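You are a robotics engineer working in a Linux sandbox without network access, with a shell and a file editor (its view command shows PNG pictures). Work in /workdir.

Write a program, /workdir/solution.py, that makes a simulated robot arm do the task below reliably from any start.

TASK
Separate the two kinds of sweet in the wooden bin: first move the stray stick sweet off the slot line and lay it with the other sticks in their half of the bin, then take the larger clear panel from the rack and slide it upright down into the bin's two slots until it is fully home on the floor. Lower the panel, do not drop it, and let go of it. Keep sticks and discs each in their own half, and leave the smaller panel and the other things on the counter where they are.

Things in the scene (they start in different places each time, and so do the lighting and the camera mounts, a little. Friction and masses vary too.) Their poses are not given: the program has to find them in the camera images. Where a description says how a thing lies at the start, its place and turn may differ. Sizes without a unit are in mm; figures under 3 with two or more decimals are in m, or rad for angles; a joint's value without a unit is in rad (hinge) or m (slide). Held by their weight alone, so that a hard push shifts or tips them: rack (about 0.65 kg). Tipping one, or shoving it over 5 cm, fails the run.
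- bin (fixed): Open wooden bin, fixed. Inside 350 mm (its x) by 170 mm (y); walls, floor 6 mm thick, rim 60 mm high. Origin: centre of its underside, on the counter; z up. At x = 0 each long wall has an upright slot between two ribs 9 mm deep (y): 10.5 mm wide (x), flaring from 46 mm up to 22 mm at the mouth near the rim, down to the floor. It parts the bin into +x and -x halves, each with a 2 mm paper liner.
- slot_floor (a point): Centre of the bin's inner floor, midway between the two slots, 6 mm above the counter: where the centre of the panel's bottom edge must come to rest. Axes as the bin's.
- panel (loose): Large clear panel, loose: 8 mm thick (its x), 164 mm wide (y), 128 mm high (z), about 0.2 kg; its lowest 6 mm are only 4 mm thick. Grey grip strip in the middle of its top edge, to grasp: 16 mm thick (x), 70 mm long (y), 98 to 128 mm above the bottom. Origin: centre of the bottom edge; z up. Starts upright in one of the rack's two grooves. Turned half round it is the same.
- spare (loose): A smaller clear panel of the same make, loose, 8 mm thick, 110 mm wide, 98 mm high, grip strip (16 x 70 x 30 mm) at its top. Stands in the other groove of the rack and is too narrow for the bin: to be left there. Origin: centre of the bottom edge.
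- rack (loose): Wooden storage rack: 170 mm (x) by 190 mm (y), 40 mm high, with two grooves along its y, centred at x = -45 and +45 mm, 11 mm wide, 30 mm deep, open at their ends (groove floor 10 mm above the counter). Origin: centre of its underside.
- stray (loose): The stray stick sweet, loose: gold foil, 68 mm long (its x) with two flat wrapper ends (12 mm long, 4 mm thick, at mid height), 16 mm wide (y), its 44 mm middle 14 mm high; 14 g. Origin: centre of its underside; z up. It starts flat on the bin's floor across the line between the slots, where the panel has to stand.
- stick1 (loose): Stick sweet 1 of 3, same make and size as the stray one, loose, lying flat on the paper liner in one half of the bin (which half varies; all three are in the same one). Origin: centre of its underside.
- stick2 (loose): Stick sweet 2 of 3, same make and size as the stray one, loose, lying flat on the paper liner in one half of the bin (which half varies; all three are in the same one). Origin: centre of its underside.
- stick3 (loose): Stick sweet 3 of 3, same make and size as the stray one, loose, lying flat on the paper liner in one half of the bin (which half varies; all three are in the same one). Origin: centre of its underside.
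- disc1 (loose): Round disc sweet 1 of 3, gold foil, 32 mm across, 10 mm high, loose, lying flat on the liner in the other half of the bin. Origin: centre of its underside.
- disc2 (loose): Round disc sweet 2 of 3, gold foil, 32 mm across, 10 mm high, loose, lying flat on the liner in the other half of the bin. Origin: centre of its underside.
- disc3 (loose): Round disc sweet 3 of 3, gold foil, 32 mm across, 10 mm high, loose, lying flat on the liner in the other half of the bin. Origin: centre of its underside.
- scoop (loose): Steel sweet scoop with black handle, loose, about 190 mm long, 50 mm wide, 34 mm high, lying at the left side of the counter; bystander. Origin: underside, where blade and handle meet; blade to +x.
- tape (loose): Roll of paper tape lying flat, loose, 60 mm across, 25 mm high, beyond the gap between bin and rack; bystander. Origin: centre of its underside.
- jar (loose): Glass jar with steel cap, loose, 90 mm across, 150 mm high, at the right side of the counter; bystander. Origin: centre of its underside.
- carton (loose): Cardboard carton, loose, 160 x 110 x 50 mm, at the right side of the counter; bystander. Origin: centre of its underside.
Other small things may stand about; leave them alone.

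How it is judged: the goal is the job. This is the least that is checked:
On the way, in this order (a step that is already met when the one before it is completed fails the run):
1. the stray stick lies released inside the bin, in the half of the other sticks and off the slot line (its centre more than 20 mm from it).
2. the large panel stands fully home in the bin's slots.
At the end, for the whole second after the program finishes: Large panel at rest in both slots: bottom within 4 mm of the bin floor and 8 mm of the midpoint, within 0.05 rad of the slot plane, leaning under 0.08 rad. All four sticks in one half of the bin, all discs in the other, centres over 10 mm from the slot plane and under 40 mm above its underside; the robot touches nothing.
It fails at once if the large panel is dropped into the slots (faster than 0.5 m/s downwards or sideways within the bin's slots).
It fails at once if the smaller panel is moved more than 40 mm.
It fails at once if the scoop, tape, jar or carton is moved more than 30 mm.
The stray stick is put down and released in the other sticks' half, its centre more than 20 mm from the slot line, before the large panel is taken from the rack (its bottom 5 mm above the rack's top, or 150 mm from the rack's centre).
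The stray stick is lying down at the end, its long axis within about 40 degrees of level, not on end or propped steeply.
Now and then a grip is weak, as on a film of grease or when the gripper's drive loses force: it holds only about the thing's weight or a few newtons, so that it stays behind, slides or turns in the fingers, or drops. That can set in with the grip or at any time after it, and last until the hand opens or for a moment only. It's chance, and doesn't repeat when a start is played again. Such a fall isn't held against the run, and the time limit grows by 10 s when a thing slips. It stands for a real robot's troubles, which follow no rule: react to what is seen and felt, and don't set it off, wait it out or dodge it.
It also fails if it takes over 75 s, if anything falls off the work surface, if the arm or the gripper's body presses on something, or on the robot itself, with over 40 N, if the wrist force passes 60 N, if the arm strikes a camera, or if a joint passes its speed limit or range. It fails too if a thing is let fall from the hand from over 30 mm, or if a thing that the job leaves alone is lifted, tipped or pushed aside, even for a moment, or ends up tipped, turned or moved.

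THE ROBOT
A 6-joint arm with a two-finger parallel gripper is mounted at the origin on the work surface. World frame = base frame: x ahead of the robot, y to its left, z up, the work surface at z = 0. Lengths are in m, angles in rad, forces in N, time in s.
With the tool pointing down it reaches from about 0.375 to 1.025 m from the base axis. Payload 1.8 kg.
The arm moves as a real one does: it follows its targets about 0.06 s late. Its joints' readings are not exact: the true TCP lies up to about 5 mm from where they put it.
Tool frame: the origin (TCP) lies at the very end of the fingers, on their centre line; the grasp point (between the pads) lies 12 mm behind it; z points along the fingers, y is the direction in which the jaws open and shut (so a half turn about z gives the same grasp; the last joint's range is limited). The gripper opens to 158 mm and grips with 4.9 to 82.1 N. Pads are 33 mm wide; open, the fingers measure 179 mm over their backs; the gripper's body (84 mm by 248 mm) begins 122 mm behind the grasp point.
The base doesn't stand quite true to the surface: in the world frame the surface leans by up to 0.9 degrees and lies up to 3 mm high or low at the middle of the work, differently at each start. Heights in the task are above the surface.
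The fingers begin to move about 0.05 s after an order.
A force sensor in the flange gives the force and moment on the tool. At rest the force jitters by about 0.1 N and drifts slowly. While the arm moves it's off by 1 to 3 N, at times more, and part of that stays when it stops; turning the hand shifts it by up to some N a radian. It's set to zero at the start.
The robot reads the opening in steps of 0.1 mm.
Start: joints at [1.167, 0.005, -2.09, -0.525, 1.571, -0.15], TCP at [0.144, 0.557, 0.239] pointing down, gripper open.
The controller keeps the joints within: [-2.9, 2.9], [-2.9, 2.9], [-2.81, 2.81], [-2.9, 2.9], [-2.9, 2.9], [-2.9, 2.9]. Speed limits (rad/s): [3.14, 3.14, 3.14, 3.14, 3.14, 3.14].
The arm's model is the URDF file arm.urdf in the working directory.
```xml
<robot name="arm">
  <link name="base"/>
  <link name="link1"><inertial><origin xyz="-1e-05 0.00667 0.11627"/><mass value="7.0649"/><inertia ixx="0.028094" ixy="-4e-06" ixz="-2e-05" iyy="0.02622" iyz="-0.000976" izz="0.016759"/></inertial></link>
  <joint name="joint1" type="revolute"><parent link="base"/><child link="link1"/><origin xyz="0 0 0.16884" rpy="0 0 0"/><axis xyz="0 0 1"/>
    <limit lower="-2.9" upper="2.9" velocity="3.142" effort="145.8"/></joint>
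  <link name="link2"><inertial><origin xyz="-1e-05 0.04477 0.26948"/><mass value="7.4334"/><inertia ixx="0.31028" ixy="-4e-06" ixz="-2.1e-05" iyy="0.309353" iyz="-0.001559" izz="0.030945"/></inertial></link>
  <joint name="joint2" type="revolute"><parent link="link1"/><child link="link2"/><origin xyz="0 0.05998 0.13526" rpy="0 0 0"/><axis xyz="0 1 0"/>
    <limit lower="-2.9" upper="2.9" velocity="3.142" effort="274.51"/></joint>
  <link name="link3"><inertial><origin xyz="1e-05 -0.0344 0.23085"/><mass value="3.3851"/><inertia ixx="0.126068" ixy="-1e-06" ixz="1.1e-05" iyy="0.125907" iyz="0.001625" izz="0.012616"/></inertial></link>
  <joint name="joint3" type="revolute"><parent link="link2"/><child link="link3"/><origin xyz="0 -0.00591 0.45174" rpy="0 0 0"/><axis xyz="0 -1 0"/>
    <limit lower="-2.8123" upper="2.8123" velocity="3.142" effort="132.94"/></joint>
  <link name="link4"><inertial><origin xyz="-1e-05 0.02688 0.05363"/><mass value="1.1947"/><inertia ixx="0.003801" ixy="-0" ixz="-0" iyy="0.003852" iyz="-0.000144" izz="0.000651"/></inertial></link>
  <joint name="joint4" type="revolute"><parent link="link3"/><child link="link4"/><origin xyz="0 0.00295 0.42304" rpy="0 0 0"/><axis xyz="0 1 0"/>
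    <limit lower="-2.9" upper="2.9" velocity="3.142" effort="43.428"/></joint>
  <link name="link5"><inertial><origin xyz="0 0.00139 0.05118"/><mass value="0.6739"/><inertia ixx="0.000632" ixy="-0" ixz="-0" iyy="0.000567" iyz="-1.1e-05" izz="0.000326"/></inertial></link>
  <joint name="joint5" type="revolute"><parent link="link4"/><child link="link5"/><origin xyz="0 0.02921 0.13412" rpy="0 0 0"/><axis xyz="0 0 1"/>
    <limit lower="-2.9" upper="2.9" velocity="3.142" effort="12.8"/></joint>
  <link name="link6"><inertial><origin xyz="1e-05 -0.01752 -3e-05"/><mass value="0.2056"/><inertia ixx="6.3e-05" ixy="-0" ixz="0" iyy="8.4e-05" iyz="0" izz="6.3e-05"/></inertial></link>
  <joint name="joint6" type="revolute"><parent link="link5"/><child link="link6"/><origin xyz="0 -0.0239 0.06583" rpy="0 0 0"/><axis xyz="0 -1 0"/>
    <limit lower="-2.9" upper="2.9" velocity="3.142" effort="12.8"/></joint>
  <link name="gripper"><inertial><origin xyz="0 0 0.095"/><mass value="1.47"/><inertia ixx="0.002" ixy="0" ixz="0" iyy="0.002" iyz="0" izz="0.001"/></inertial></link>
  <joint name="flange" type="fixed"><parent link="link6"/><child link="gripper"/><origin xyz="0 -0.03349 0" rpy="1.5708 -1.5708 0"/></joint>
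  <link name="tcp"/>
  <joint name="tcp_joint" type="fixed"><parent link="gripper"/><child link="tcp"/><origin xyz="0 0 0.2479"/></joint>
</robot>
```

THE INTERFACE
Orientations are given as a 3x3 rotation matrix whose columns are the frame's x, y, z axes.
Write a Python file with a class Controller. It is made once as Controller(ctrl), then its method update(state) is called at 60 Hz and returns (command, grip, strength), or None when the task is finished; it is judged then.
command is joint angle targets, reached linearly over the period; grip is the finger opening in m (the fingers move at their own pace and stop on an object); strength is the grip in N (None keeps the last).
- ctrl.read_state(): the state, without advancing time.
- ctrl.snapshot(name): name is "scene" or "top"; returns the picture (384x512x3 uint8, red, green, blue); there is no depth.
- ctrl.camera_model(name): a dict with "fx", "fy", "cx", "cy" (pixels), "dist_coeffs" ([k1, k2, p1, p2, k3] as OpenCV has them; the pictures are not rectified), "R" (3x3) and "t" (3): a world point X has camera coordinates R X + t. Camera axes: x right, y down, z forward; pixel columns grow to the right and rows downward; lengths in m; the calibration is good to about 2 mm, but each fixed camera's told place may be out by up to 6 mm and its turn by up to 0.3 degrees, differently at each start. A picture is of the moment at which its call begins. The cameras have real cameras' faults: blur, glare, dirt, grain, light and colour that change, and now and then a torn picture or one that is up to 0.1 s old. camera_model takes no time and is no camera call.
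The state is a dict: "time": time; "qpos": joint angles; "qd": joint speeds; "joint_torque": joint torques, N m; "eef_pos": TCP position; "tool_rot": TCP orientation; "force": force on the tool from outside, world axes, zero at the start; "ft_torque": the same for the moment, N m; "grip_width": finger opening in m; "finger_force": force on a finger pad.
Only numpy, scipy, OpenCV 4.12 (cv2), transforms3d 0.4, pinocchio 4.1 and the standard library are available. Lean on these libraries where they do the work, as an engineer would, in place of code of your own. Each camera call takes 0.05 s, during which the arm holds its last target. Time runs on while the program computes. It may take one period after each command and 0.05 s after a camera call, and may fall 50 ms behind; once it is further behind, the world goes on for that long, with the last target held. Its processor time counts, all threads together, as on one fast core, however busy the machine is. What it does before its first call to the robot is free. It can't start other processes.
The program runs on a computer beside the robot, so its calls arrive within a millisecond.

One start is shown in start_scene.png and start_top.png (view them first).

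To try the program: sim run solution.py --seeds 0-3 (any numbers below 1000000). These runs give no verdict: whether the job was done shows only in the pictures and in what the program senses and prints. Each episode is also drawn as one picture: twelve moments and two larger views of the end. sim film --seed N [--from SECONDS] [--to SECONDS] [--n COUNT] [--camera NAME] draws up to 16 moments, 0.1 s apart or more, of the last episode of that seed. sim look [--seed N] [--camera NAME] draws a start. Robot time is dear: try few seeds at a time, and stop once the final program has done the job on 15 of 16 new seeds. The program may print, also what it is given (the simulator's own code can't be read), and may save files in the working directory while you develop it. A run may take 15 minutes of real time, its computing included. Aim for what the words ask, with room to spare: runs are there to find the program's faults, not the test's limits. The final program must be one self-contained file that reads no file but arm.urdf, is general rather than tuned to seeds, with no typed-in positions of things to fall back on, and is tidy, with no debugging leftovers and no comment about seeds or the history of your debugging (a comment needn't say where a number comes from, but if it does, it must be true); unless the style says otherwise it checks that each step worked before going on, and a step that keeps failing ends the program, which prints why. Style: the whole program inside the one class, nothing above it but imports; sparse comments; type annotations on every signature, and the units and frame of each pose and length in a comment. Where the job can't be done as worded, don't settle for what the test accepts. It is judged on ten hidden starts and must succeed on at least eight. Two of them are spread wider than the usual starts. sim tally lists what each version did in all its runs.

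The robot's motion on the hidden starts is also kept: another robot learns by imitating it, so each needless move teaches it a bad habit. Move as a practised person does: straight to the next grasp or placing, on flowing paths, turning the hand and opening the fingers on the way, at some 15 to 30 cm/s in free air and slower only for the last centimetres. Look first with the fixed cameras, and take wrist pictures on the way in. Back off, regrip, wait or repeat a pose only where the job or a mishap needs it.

View /workdir/start_scene.png

View /workdir/start_top.png

```bash
cd /workdir; ls -la; sim --help; cat arm.urdf | head -5; nproc; python3 -c "import cv2, scipy, matplotlib; print(cv2.__version__)"
```

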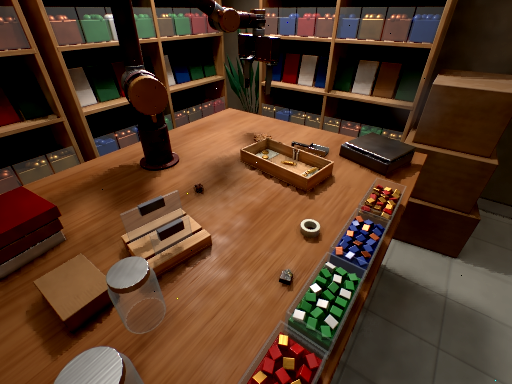

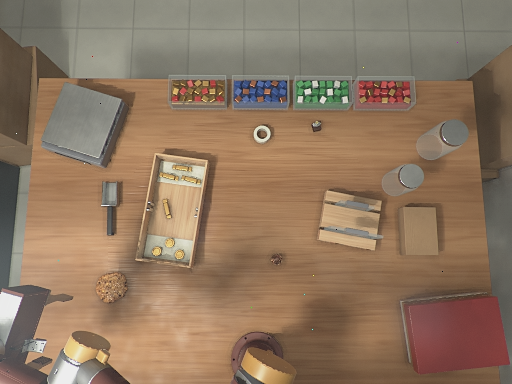

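```text
total 516
drwxr-xr-x  3 agent agent   4096 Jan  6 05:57 .
drwxr-xr-x 23 root  root    4096 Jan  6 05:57 ..
-rw-r--r--  1 agent agent   3046 Jan  1  1970 arm.urdf
drwxr-xr-x  2 agent agent   4096 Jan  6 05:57 pics
-rw-r--r--  1 agent agent 260580 Jan  1  1970 start_scene.png
-rw-r--r--  1 agent agent 248469 Jan  1  1970 start_top.png
usage: sim [-h] {run,look,film,tally} ...

positional arguments:
  {run,look,film,tally}

options:
  -h, --help            show this help message and exit
<robot name="arm">
  <link name="base"/>
  <link name="link1"><inertial><origin xyz="-1e-05 0.00667 0.11627"/><mass value="7.0649"/><inertia ixx="0.028094" ixy="-4e-06" ixz="-2e-05" iyy="0.02622" iyz="-0.000976" izz="0.016759"/></inertial></link>
  <joint name="joint1" type="revolute"><parent link="base"/><child link="link1"/><origin xyz="0 0 0.16884" rpy="0 0 0"/><axis xyz="0 0 1"/>
    <limit lower="-2.9" upper="2.9" velocity="3.142" effort="145.8"/></joint>
4
Traceback (most recent call last):
  File "<string>", line 1, in <module>
    import cv2, scipy, matplotlib; print(cv2.__version__)
    ^^^^^^^^^^^^^^^^^^^^^^^^^^^^^
ModuleNotFoundError: No module named 'matplotlib'
```

```bash
cd /workdir; for c in run look film tally; do sim $c --help; done; ls pics; python3 -V; pip list 2>/dev/null; python3 -c "
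import cv2
a=cv2.imread('start_top.png');b=cv2.imread('start_scene.png')
import numpy as np
cv2.imwrite('z.png',np.vstack([cv2.resize(a[140:280,120:400],None,fx=5,fy=5,interpolation=cv2.INTER_CUBIC),cv2.resize(b[130:290,80:360],None,fx=5,fy=5,interpolation=cv2.INTER_CUBIC)]))"
```

View /workdir/z.png

```text
usage: sim run [-h] [--seeds SEEDS] [--film] program

positional arguments:
  program

options:
  -h, --help     show this help message and exit
  --seeds SEEDS
  --film
usage: sim look [-h] [--seed SEED] [--camera CAMERA]

options:
  -h, --help       show this help message and exit
  --seed SEED
  --camera CAMERA
usage: sim film [-h] [--seed SEED] [--from START] [--to STOP] [--n N]
                [--camera CAMERA]

options:
  -h, --help       show this help message and exit
  --seed SEED
  --from START
  --to STOP
  --n N
  --camera CAMERA
usage: sim tally [-h] [program]

positional arguments:
  program

options:
  -h, --help  show this help message and exit
Python 3.13.15
```

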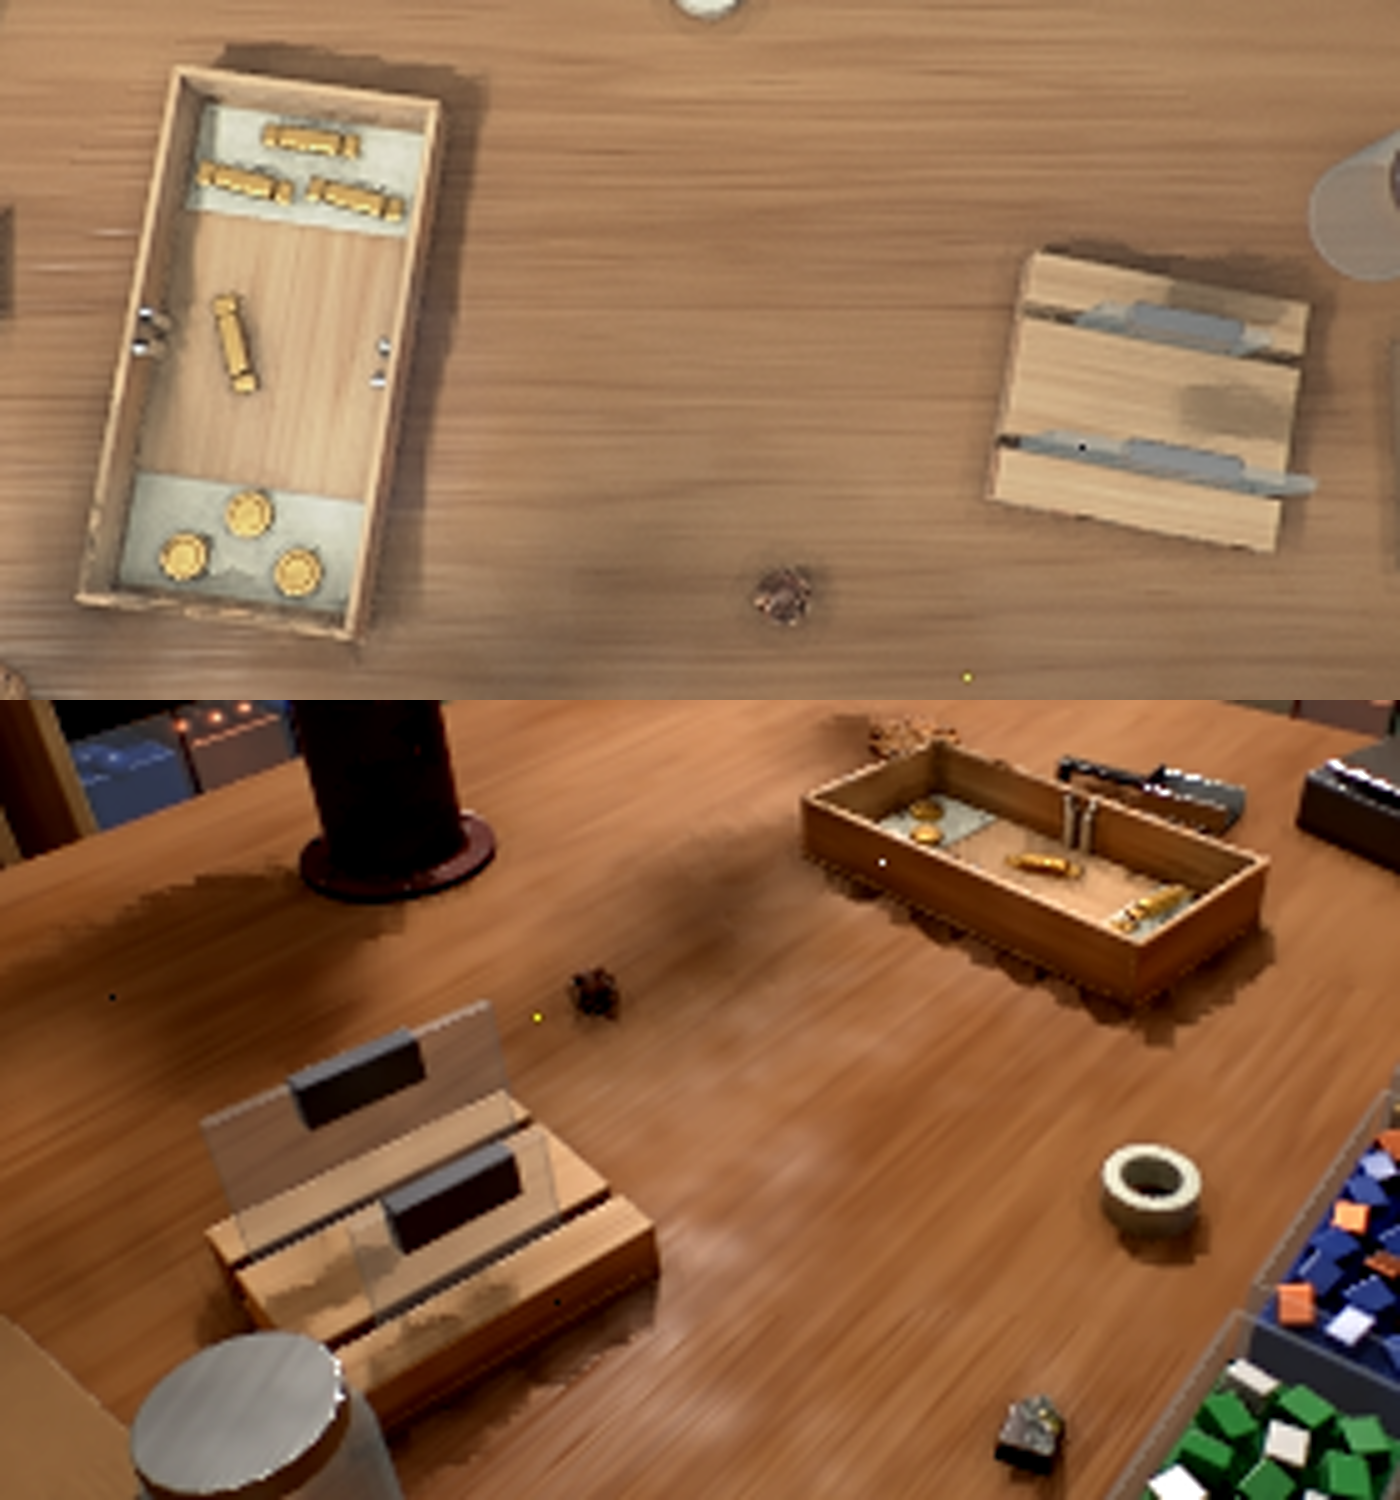

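```bash
cd /workdir; mkdir -p data; cat > probe.py <<'E'
import pickle, time, numpy as np
class Controller:
    def __init__(self, ctrl):
        d={'state':ctrl.read_state()}
        for n in ('top','scene'):
            d[n+'_cam']=ctrl.camera_model(n)
            d[n]=[ctrl.snapshot(n) for _ in range(3)]
        import zlib
        name='data/p_%d.pkl'%time.time_ns()
        pickle.dump(d,open(name,'wb'))
        print(name, d['top_cam'], d['scene_cam'], d['state'])
    def update(self,s): return None
E
time sim run probe.py --seeds 0-1; time sim look --seed 2; ls pics data
```

```text
seed 0: ran (1.6 s)
  peaks (forces smoothed over 0.04 s; joint_speed as a share of its limit): {'wrist_N': 0.7, 'joint_speed': 0.0}
  printed:
    data/p_1799215084187994131.pkl {'fx': 369.456, 'fy': 369.456, 'cx': 255.5, 'cy': 191.5, 'dist_coeffs': array([-0.,  0.,  0.,  0.,  0.]), 'R': array([[-0.00731107, -0.99994999, -0.00682351],
           [-0.98657544,  0.00832621, -0.16309375],
           [ 0.16314241,  0.00553952, -0.98658698]]), 't': array([0.01123238, 0.54488003, 1.19592449])} {'fx': 264.21333333333337, 'fy': 264.21333333333337, 'cx': 255.5, 'cy': 191.5, 'dist_coeffs': array([-0.0033,  0.0014,  0.    ,  0.    ,  0.    ]), 'R': array([[ 0.82459788,  0.56569241,  0.00551668],
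           [ 0.33687947, -0.4831813 , -0.80811389],
           [-0.45447834,  0.66822745, -0.58900043]]), 't': array([-0.45204918, -0.13910947,  1.16795771])} {'time': 0.0, 'qpos': array([ 1.16751542,  0.00558913, -2.09965865, -0.51873648,  1.57092634,
           -0.15052934]), 'qd': array([-0.00389682,  0.00671474, -0.00885114,  0.00448824, -0.0069134 ,
            0.00025549]), 'joint_torque': array([ 6.25284499e-03, -3.89432729e+01,  2.33894650e+01, -5.32507573e+00,
           -1.77322995e-02,  6.27852769e-03]), 'eef_pos': array([0.14108312, 0.55049413, 0.23195508]), 'tool_rot': array([[ 0.25002126,  0.96821994, -0.00628648],
           [ 0.968116  , -0.25008793, -0.01440267],
           [-0.01551713, -0.00248507, -0.99987651]]), 'force': array([0., 0., 0.]), 'ft_torque': array([-3.63879715e-05, -5.11990384e-04,  3.09708308e-04]), 'finger_force': 0.0, 'grip_width': 0.15785000000000002}
seed 1: ran (1.6 s)
  peaks (forces smoothed over 0.04 s; joint_speed as a share of its limit): {'wrist_N': 0.26, 'joint_speed': 0.0}
  printed:
    data/p_1799215083759244506.pkl {'fx': 369.456, 'fy': 369.456, 'cx': 255.5, 'cy': 191.5, 'dist_coeffs': array([-0.,  0.,  0.,  0.,  0.]), 'R': array([[-1.99491491e-02, -9.99795044e-01, -3.44980764e-03],
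           [-9.87094752e-01,  2.02438602e-02, -1.58852562e-01],
           [ 1.58889842e-01,  2.36313574e-04, -9.87296289e-01]]), 't': array([0.03353754, 0.54073871, 1.21916304])} {'fx': 264.21333333333337, 'fy': 264.21333333333337, 'cx': 255.5, 'cy': 191.5, 'dist_coeffs': array([-0.0033,  0.0014,  0.    ,  0.    ,  0.    ]), 'R': array([[ 0.83253406,  0.55396493, -0.00314499],
           [ 0.30311102, -0.46027195, -0.83443001],
           [-0.46369251,  0.69373813, -0.55110495]]), 't': array([-0.46049463, -0.12244008,  1.16300675])} {'time': 0.0, 'qpos': array([ 1.167714  ,  0.01047464, -2.09055166, -0.51843164,  1.57105035,
           -0.15049582]), 'qd': array([-0.00344435,  0.00017825,  0.00075129,  0.00011184, -0.00344676,
            0.00179622]), 'joint_torque': array([-3.35538592e-01, -2.46509889e+01,  3.07925611e+01, -5.47728992e+00,
           -1.62940709e-02,  1.42329226e-02]), 'eef_pos': array([0.1426334 , 0.55451048, 0.2342427 ]), 'tool_rot': array([[ 0.24988241,  0.96826399, -0.00486152],
           [ 0.96820638, -0.24992154, -0.01075287],
           [-0.01162662, -0.00202   , -0.99993037]]), 'force': array([0., 0., 0.]), 'ft_torque': array([0.00593426, 0.00395594, 0.00223609]), 'finger_force': 0.0, 'grip_width': 0.15785000000000002}
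2 run
picture: /workdir/pics/look_1.png
data:
p_1799215083759244506.pkl
p_1799215084187994131.pkl

pics:
look_1.png

real	0m10.073s
user	0m0.038s
sys	0m0.004s

real	0m5.500s
user	0m0.036s
sys	0m0.003s
```

View /workdir/pics/look_1.png

```bash
cd /workdir; sim tally; sim look --seed 3 --camera top; python3 -c "
import cv2,glob
for f in glob.glob('pics/*'): print(f,cv2.imread(f).shape)"
```

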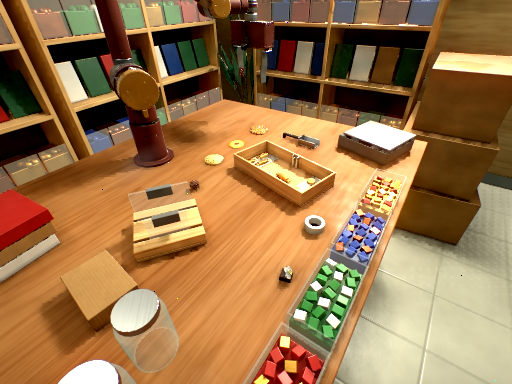

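```text
version 1, probe.py: 2 runs, on seeds 0-1; peak wrist force 1 N, highest fall 0 mm, largest shift of a thing to be left alone 0 mm
The program as it stands hasn't run.
picture: /workdir/pics/look_2.png
pics/look_1.png (384, 512, 3)
pics/look_2.png (384, 512, 3)
```

```bash
cd /workdir; mv data/p_1799215084187994131.pkl data/s0.pkl; mv data/p_1799215083759244506.pkl data/s1.pkl; sed -i "s/print(name, .*/print(name)/" probe.py
cat > grab.sh <<'E'
sim run probe.py --seeds $1 | awk '/^seed/{s=$2; sub(":","",s)} /data\/p_/{print "mv",$1,"data/s" s ".pkl"}' | sh
E
sh grab.sh 2-19; ls data
cat > sheet.py <<'E'
import pickle,cv2,numpy as np,sys
def load(i): return pickle.load(open(f'data/s{i}.pkl','rb'))
if __name__=='__main__':
    a,b=int(sys.argv[1]),int(sys.argv[2])
    for n in ('top','scene'):
        ims=[load(i)[n][0][...,::-1] for i in range(a,b)]
        cv2.imwrite(f'{n}.png',np.vstack([np.hstack(ims[k:k+4]) for k in range(0,len(ims),4)]))
E
python3 sheet.py 0 20
```

View /workdir/top.png

View /workdir/scene.png

```text
s0.pkl
s1.pkl
s10.pkl
s11.pkl
s12.pkl
s13.pkl
s14.pkl
s15.pkl
s16.pkl
s17.pkl
s18.pkl
s19.pkl
s2.pkl
s3.pkl
s4.pkl
s5.pkl
s6.pkl
s7.pkl
s8.pkl
s9.pkl
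```

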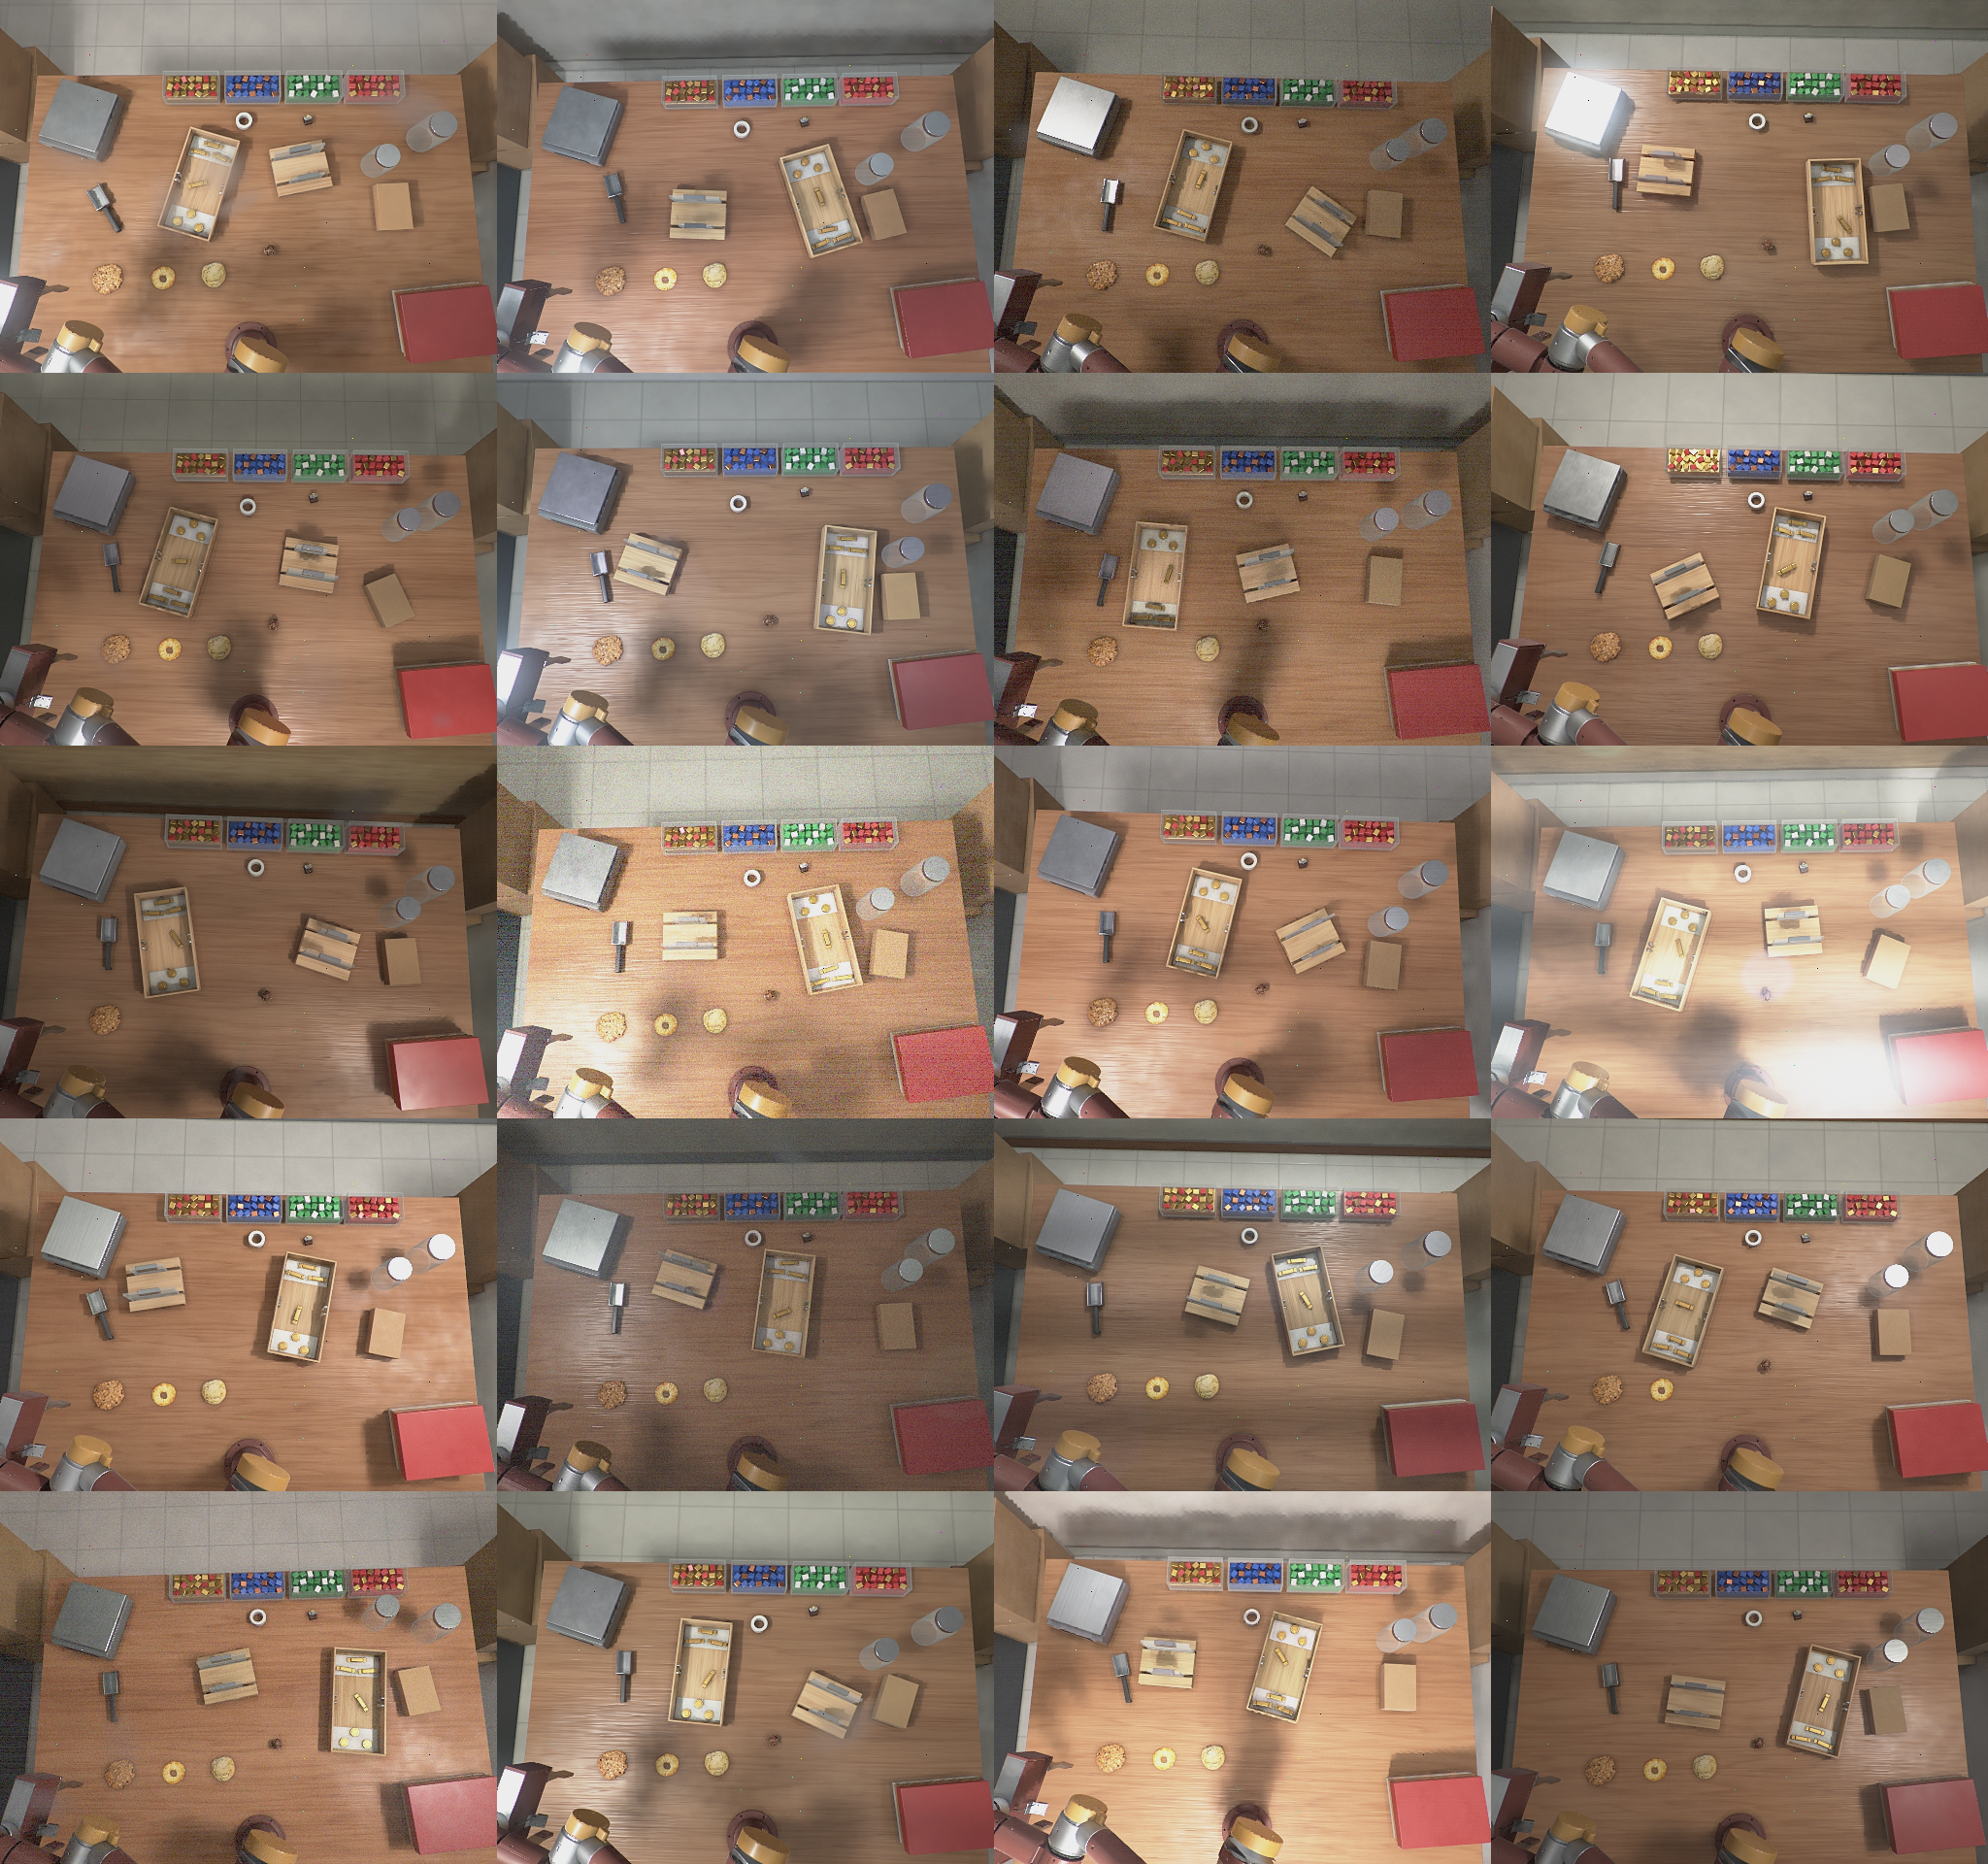

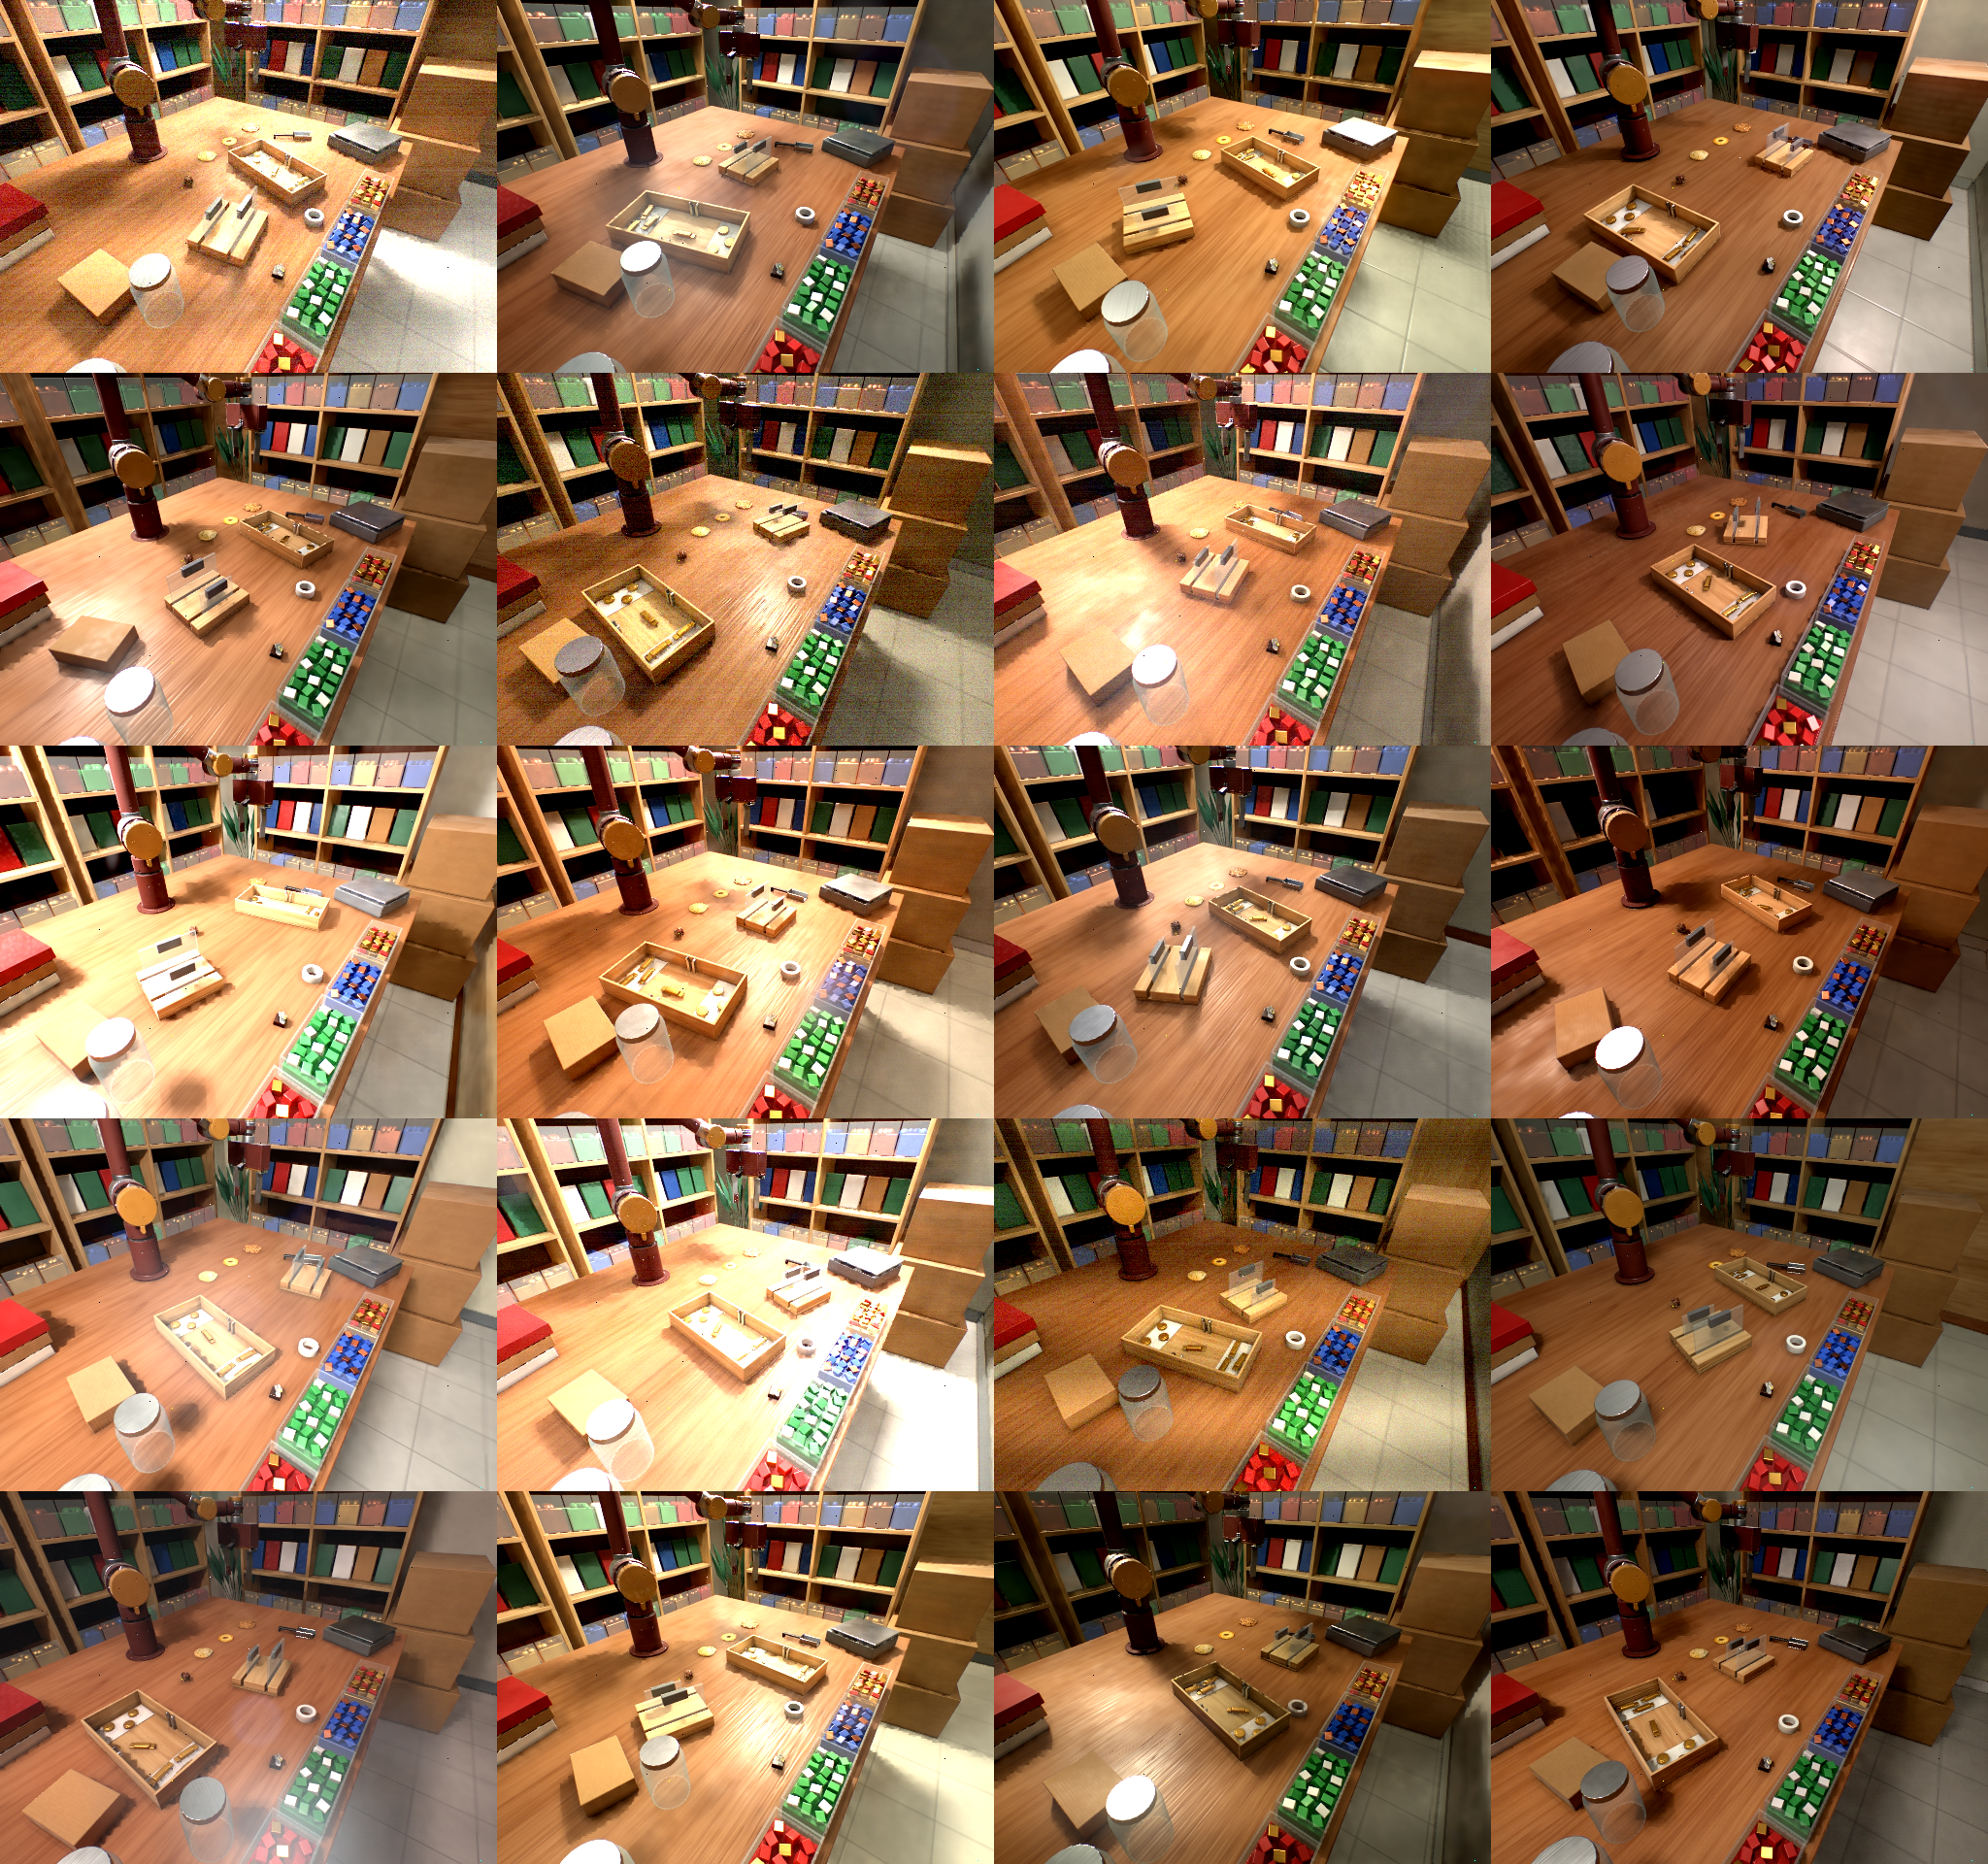

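```bash
cd /workdir; cat > t1.py <<'E'
from sheet import *
def proj(c,P):
    X=P@c['R'].T+c['t']; return np.stack([c['fx']*X[...,0]/X[...,2]+c['cx'],c['fy']*X[...,1]/X[...,2]+c['cy']],-1)
out=[]
for i in (0,2,6,9,11,13,16,18):
    d=load(i);c=d['top_cam']
    print(i,-c['R'].T@c['t'],-d['scene_cam']['R'].T@d['scene_cam']['t'],[np.abs(d['top'][0].astype(float)-d['top'][k]).mean().round(1) for k in (1,2)],[np.abs(d['scene'][0].astype(float)-d['scene'][k]).mean().round(1) for k in (1,2)])
    im=np.mean(d['top'],0).astype(np.float32)
    x,y=np.meshgrid(np.arange(.9,.3,-.0025),np.arange(.6,-.6,-.0025),indexing='ij')
    uv=proj(c,np.stack([x,y,x*0+.04],-1)).astype(np.float32)
    r=cv2.remap(im,uv,None,cv2.INTER_LINEAR)
    L=np.log(r+5)
    f=L[...,1]-L[...,0]; g=L[...,2]-L[...,1]
    v=lambda a:np.repeat(np.clip((a-np.median(a))*500+100,0,255)[...,None],3,2)
    out.append(np.hstack([r[...,::-1],v(f),v(g)]))
cv2.imwrite('z.png',np.vstack(out))
E
python3 t1.py
```

View /workdir/z.png

```text
0 [3.42541379e-01 7.01861010e-05 1.26882670e+00] [ 0.95043341 -0.59195571  0.57800511] [np.float64(0.9), np.float64(0.9)] [np.float64(22.3), np.float64(53.9)]
2 [0.33272629 0.02474498 1.29157913] [ 0.96809622 -0.58681452  0.56054749] [np.float64(6.1), np.float64(5.9)] [np.float64(5.0), np.float64(18.7)]
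6 [0.375542   0.00373419 1.28491389] [ 0.95805602 -0.59439957  0.56941067] [np.float64(7.8), np.float64(7.5)] [np.float64(6.7), np.float64(25.8)]
9 [0.34810895 0.02746526 1.29316247] [ 0.9633855  -0.57712332  0.55141396] [np.float64(11.9), np.float64(11.8)] [np.float64(2.7), np.float64(27.9)]
11 [0.32411653 0.01946897 1.29392145] [ 0.94171216 -0.56790487  0.56811937] [np.float64(19.9), np.float64(14.6)] [np.float64(10.6), np.float64(4.6)]
13 [0.37028318 0.0130721  1.29557421] [ 0.9793855  -0.58831401  0.56376677] [np.float64(5.9), np.float64(6.0)] [np.float64(44.4), np.float64(6.0)]
16 [0.33858025 0.00650473 1.29271513] [ 0.97585405 -0.58703706  0.55839567] [np.float64(6.4), np.float64(6.5)] [np.float64(3.7), np.float64(21.1)]
18 [3.29262049e-01 7.05542717e-04 1.28990972e+00] [ 0.95581653 -0.58497963  0.55210929] [np.float64(1.9), np.float64(1.9)] [np.float64(12.6), np.float64(7.5)]
[ WARN:0@0.387] global loadsave.cpp:1063 imwrite_ Unsupported depth image for selected encoder is fallbacked to CV_8U.
```

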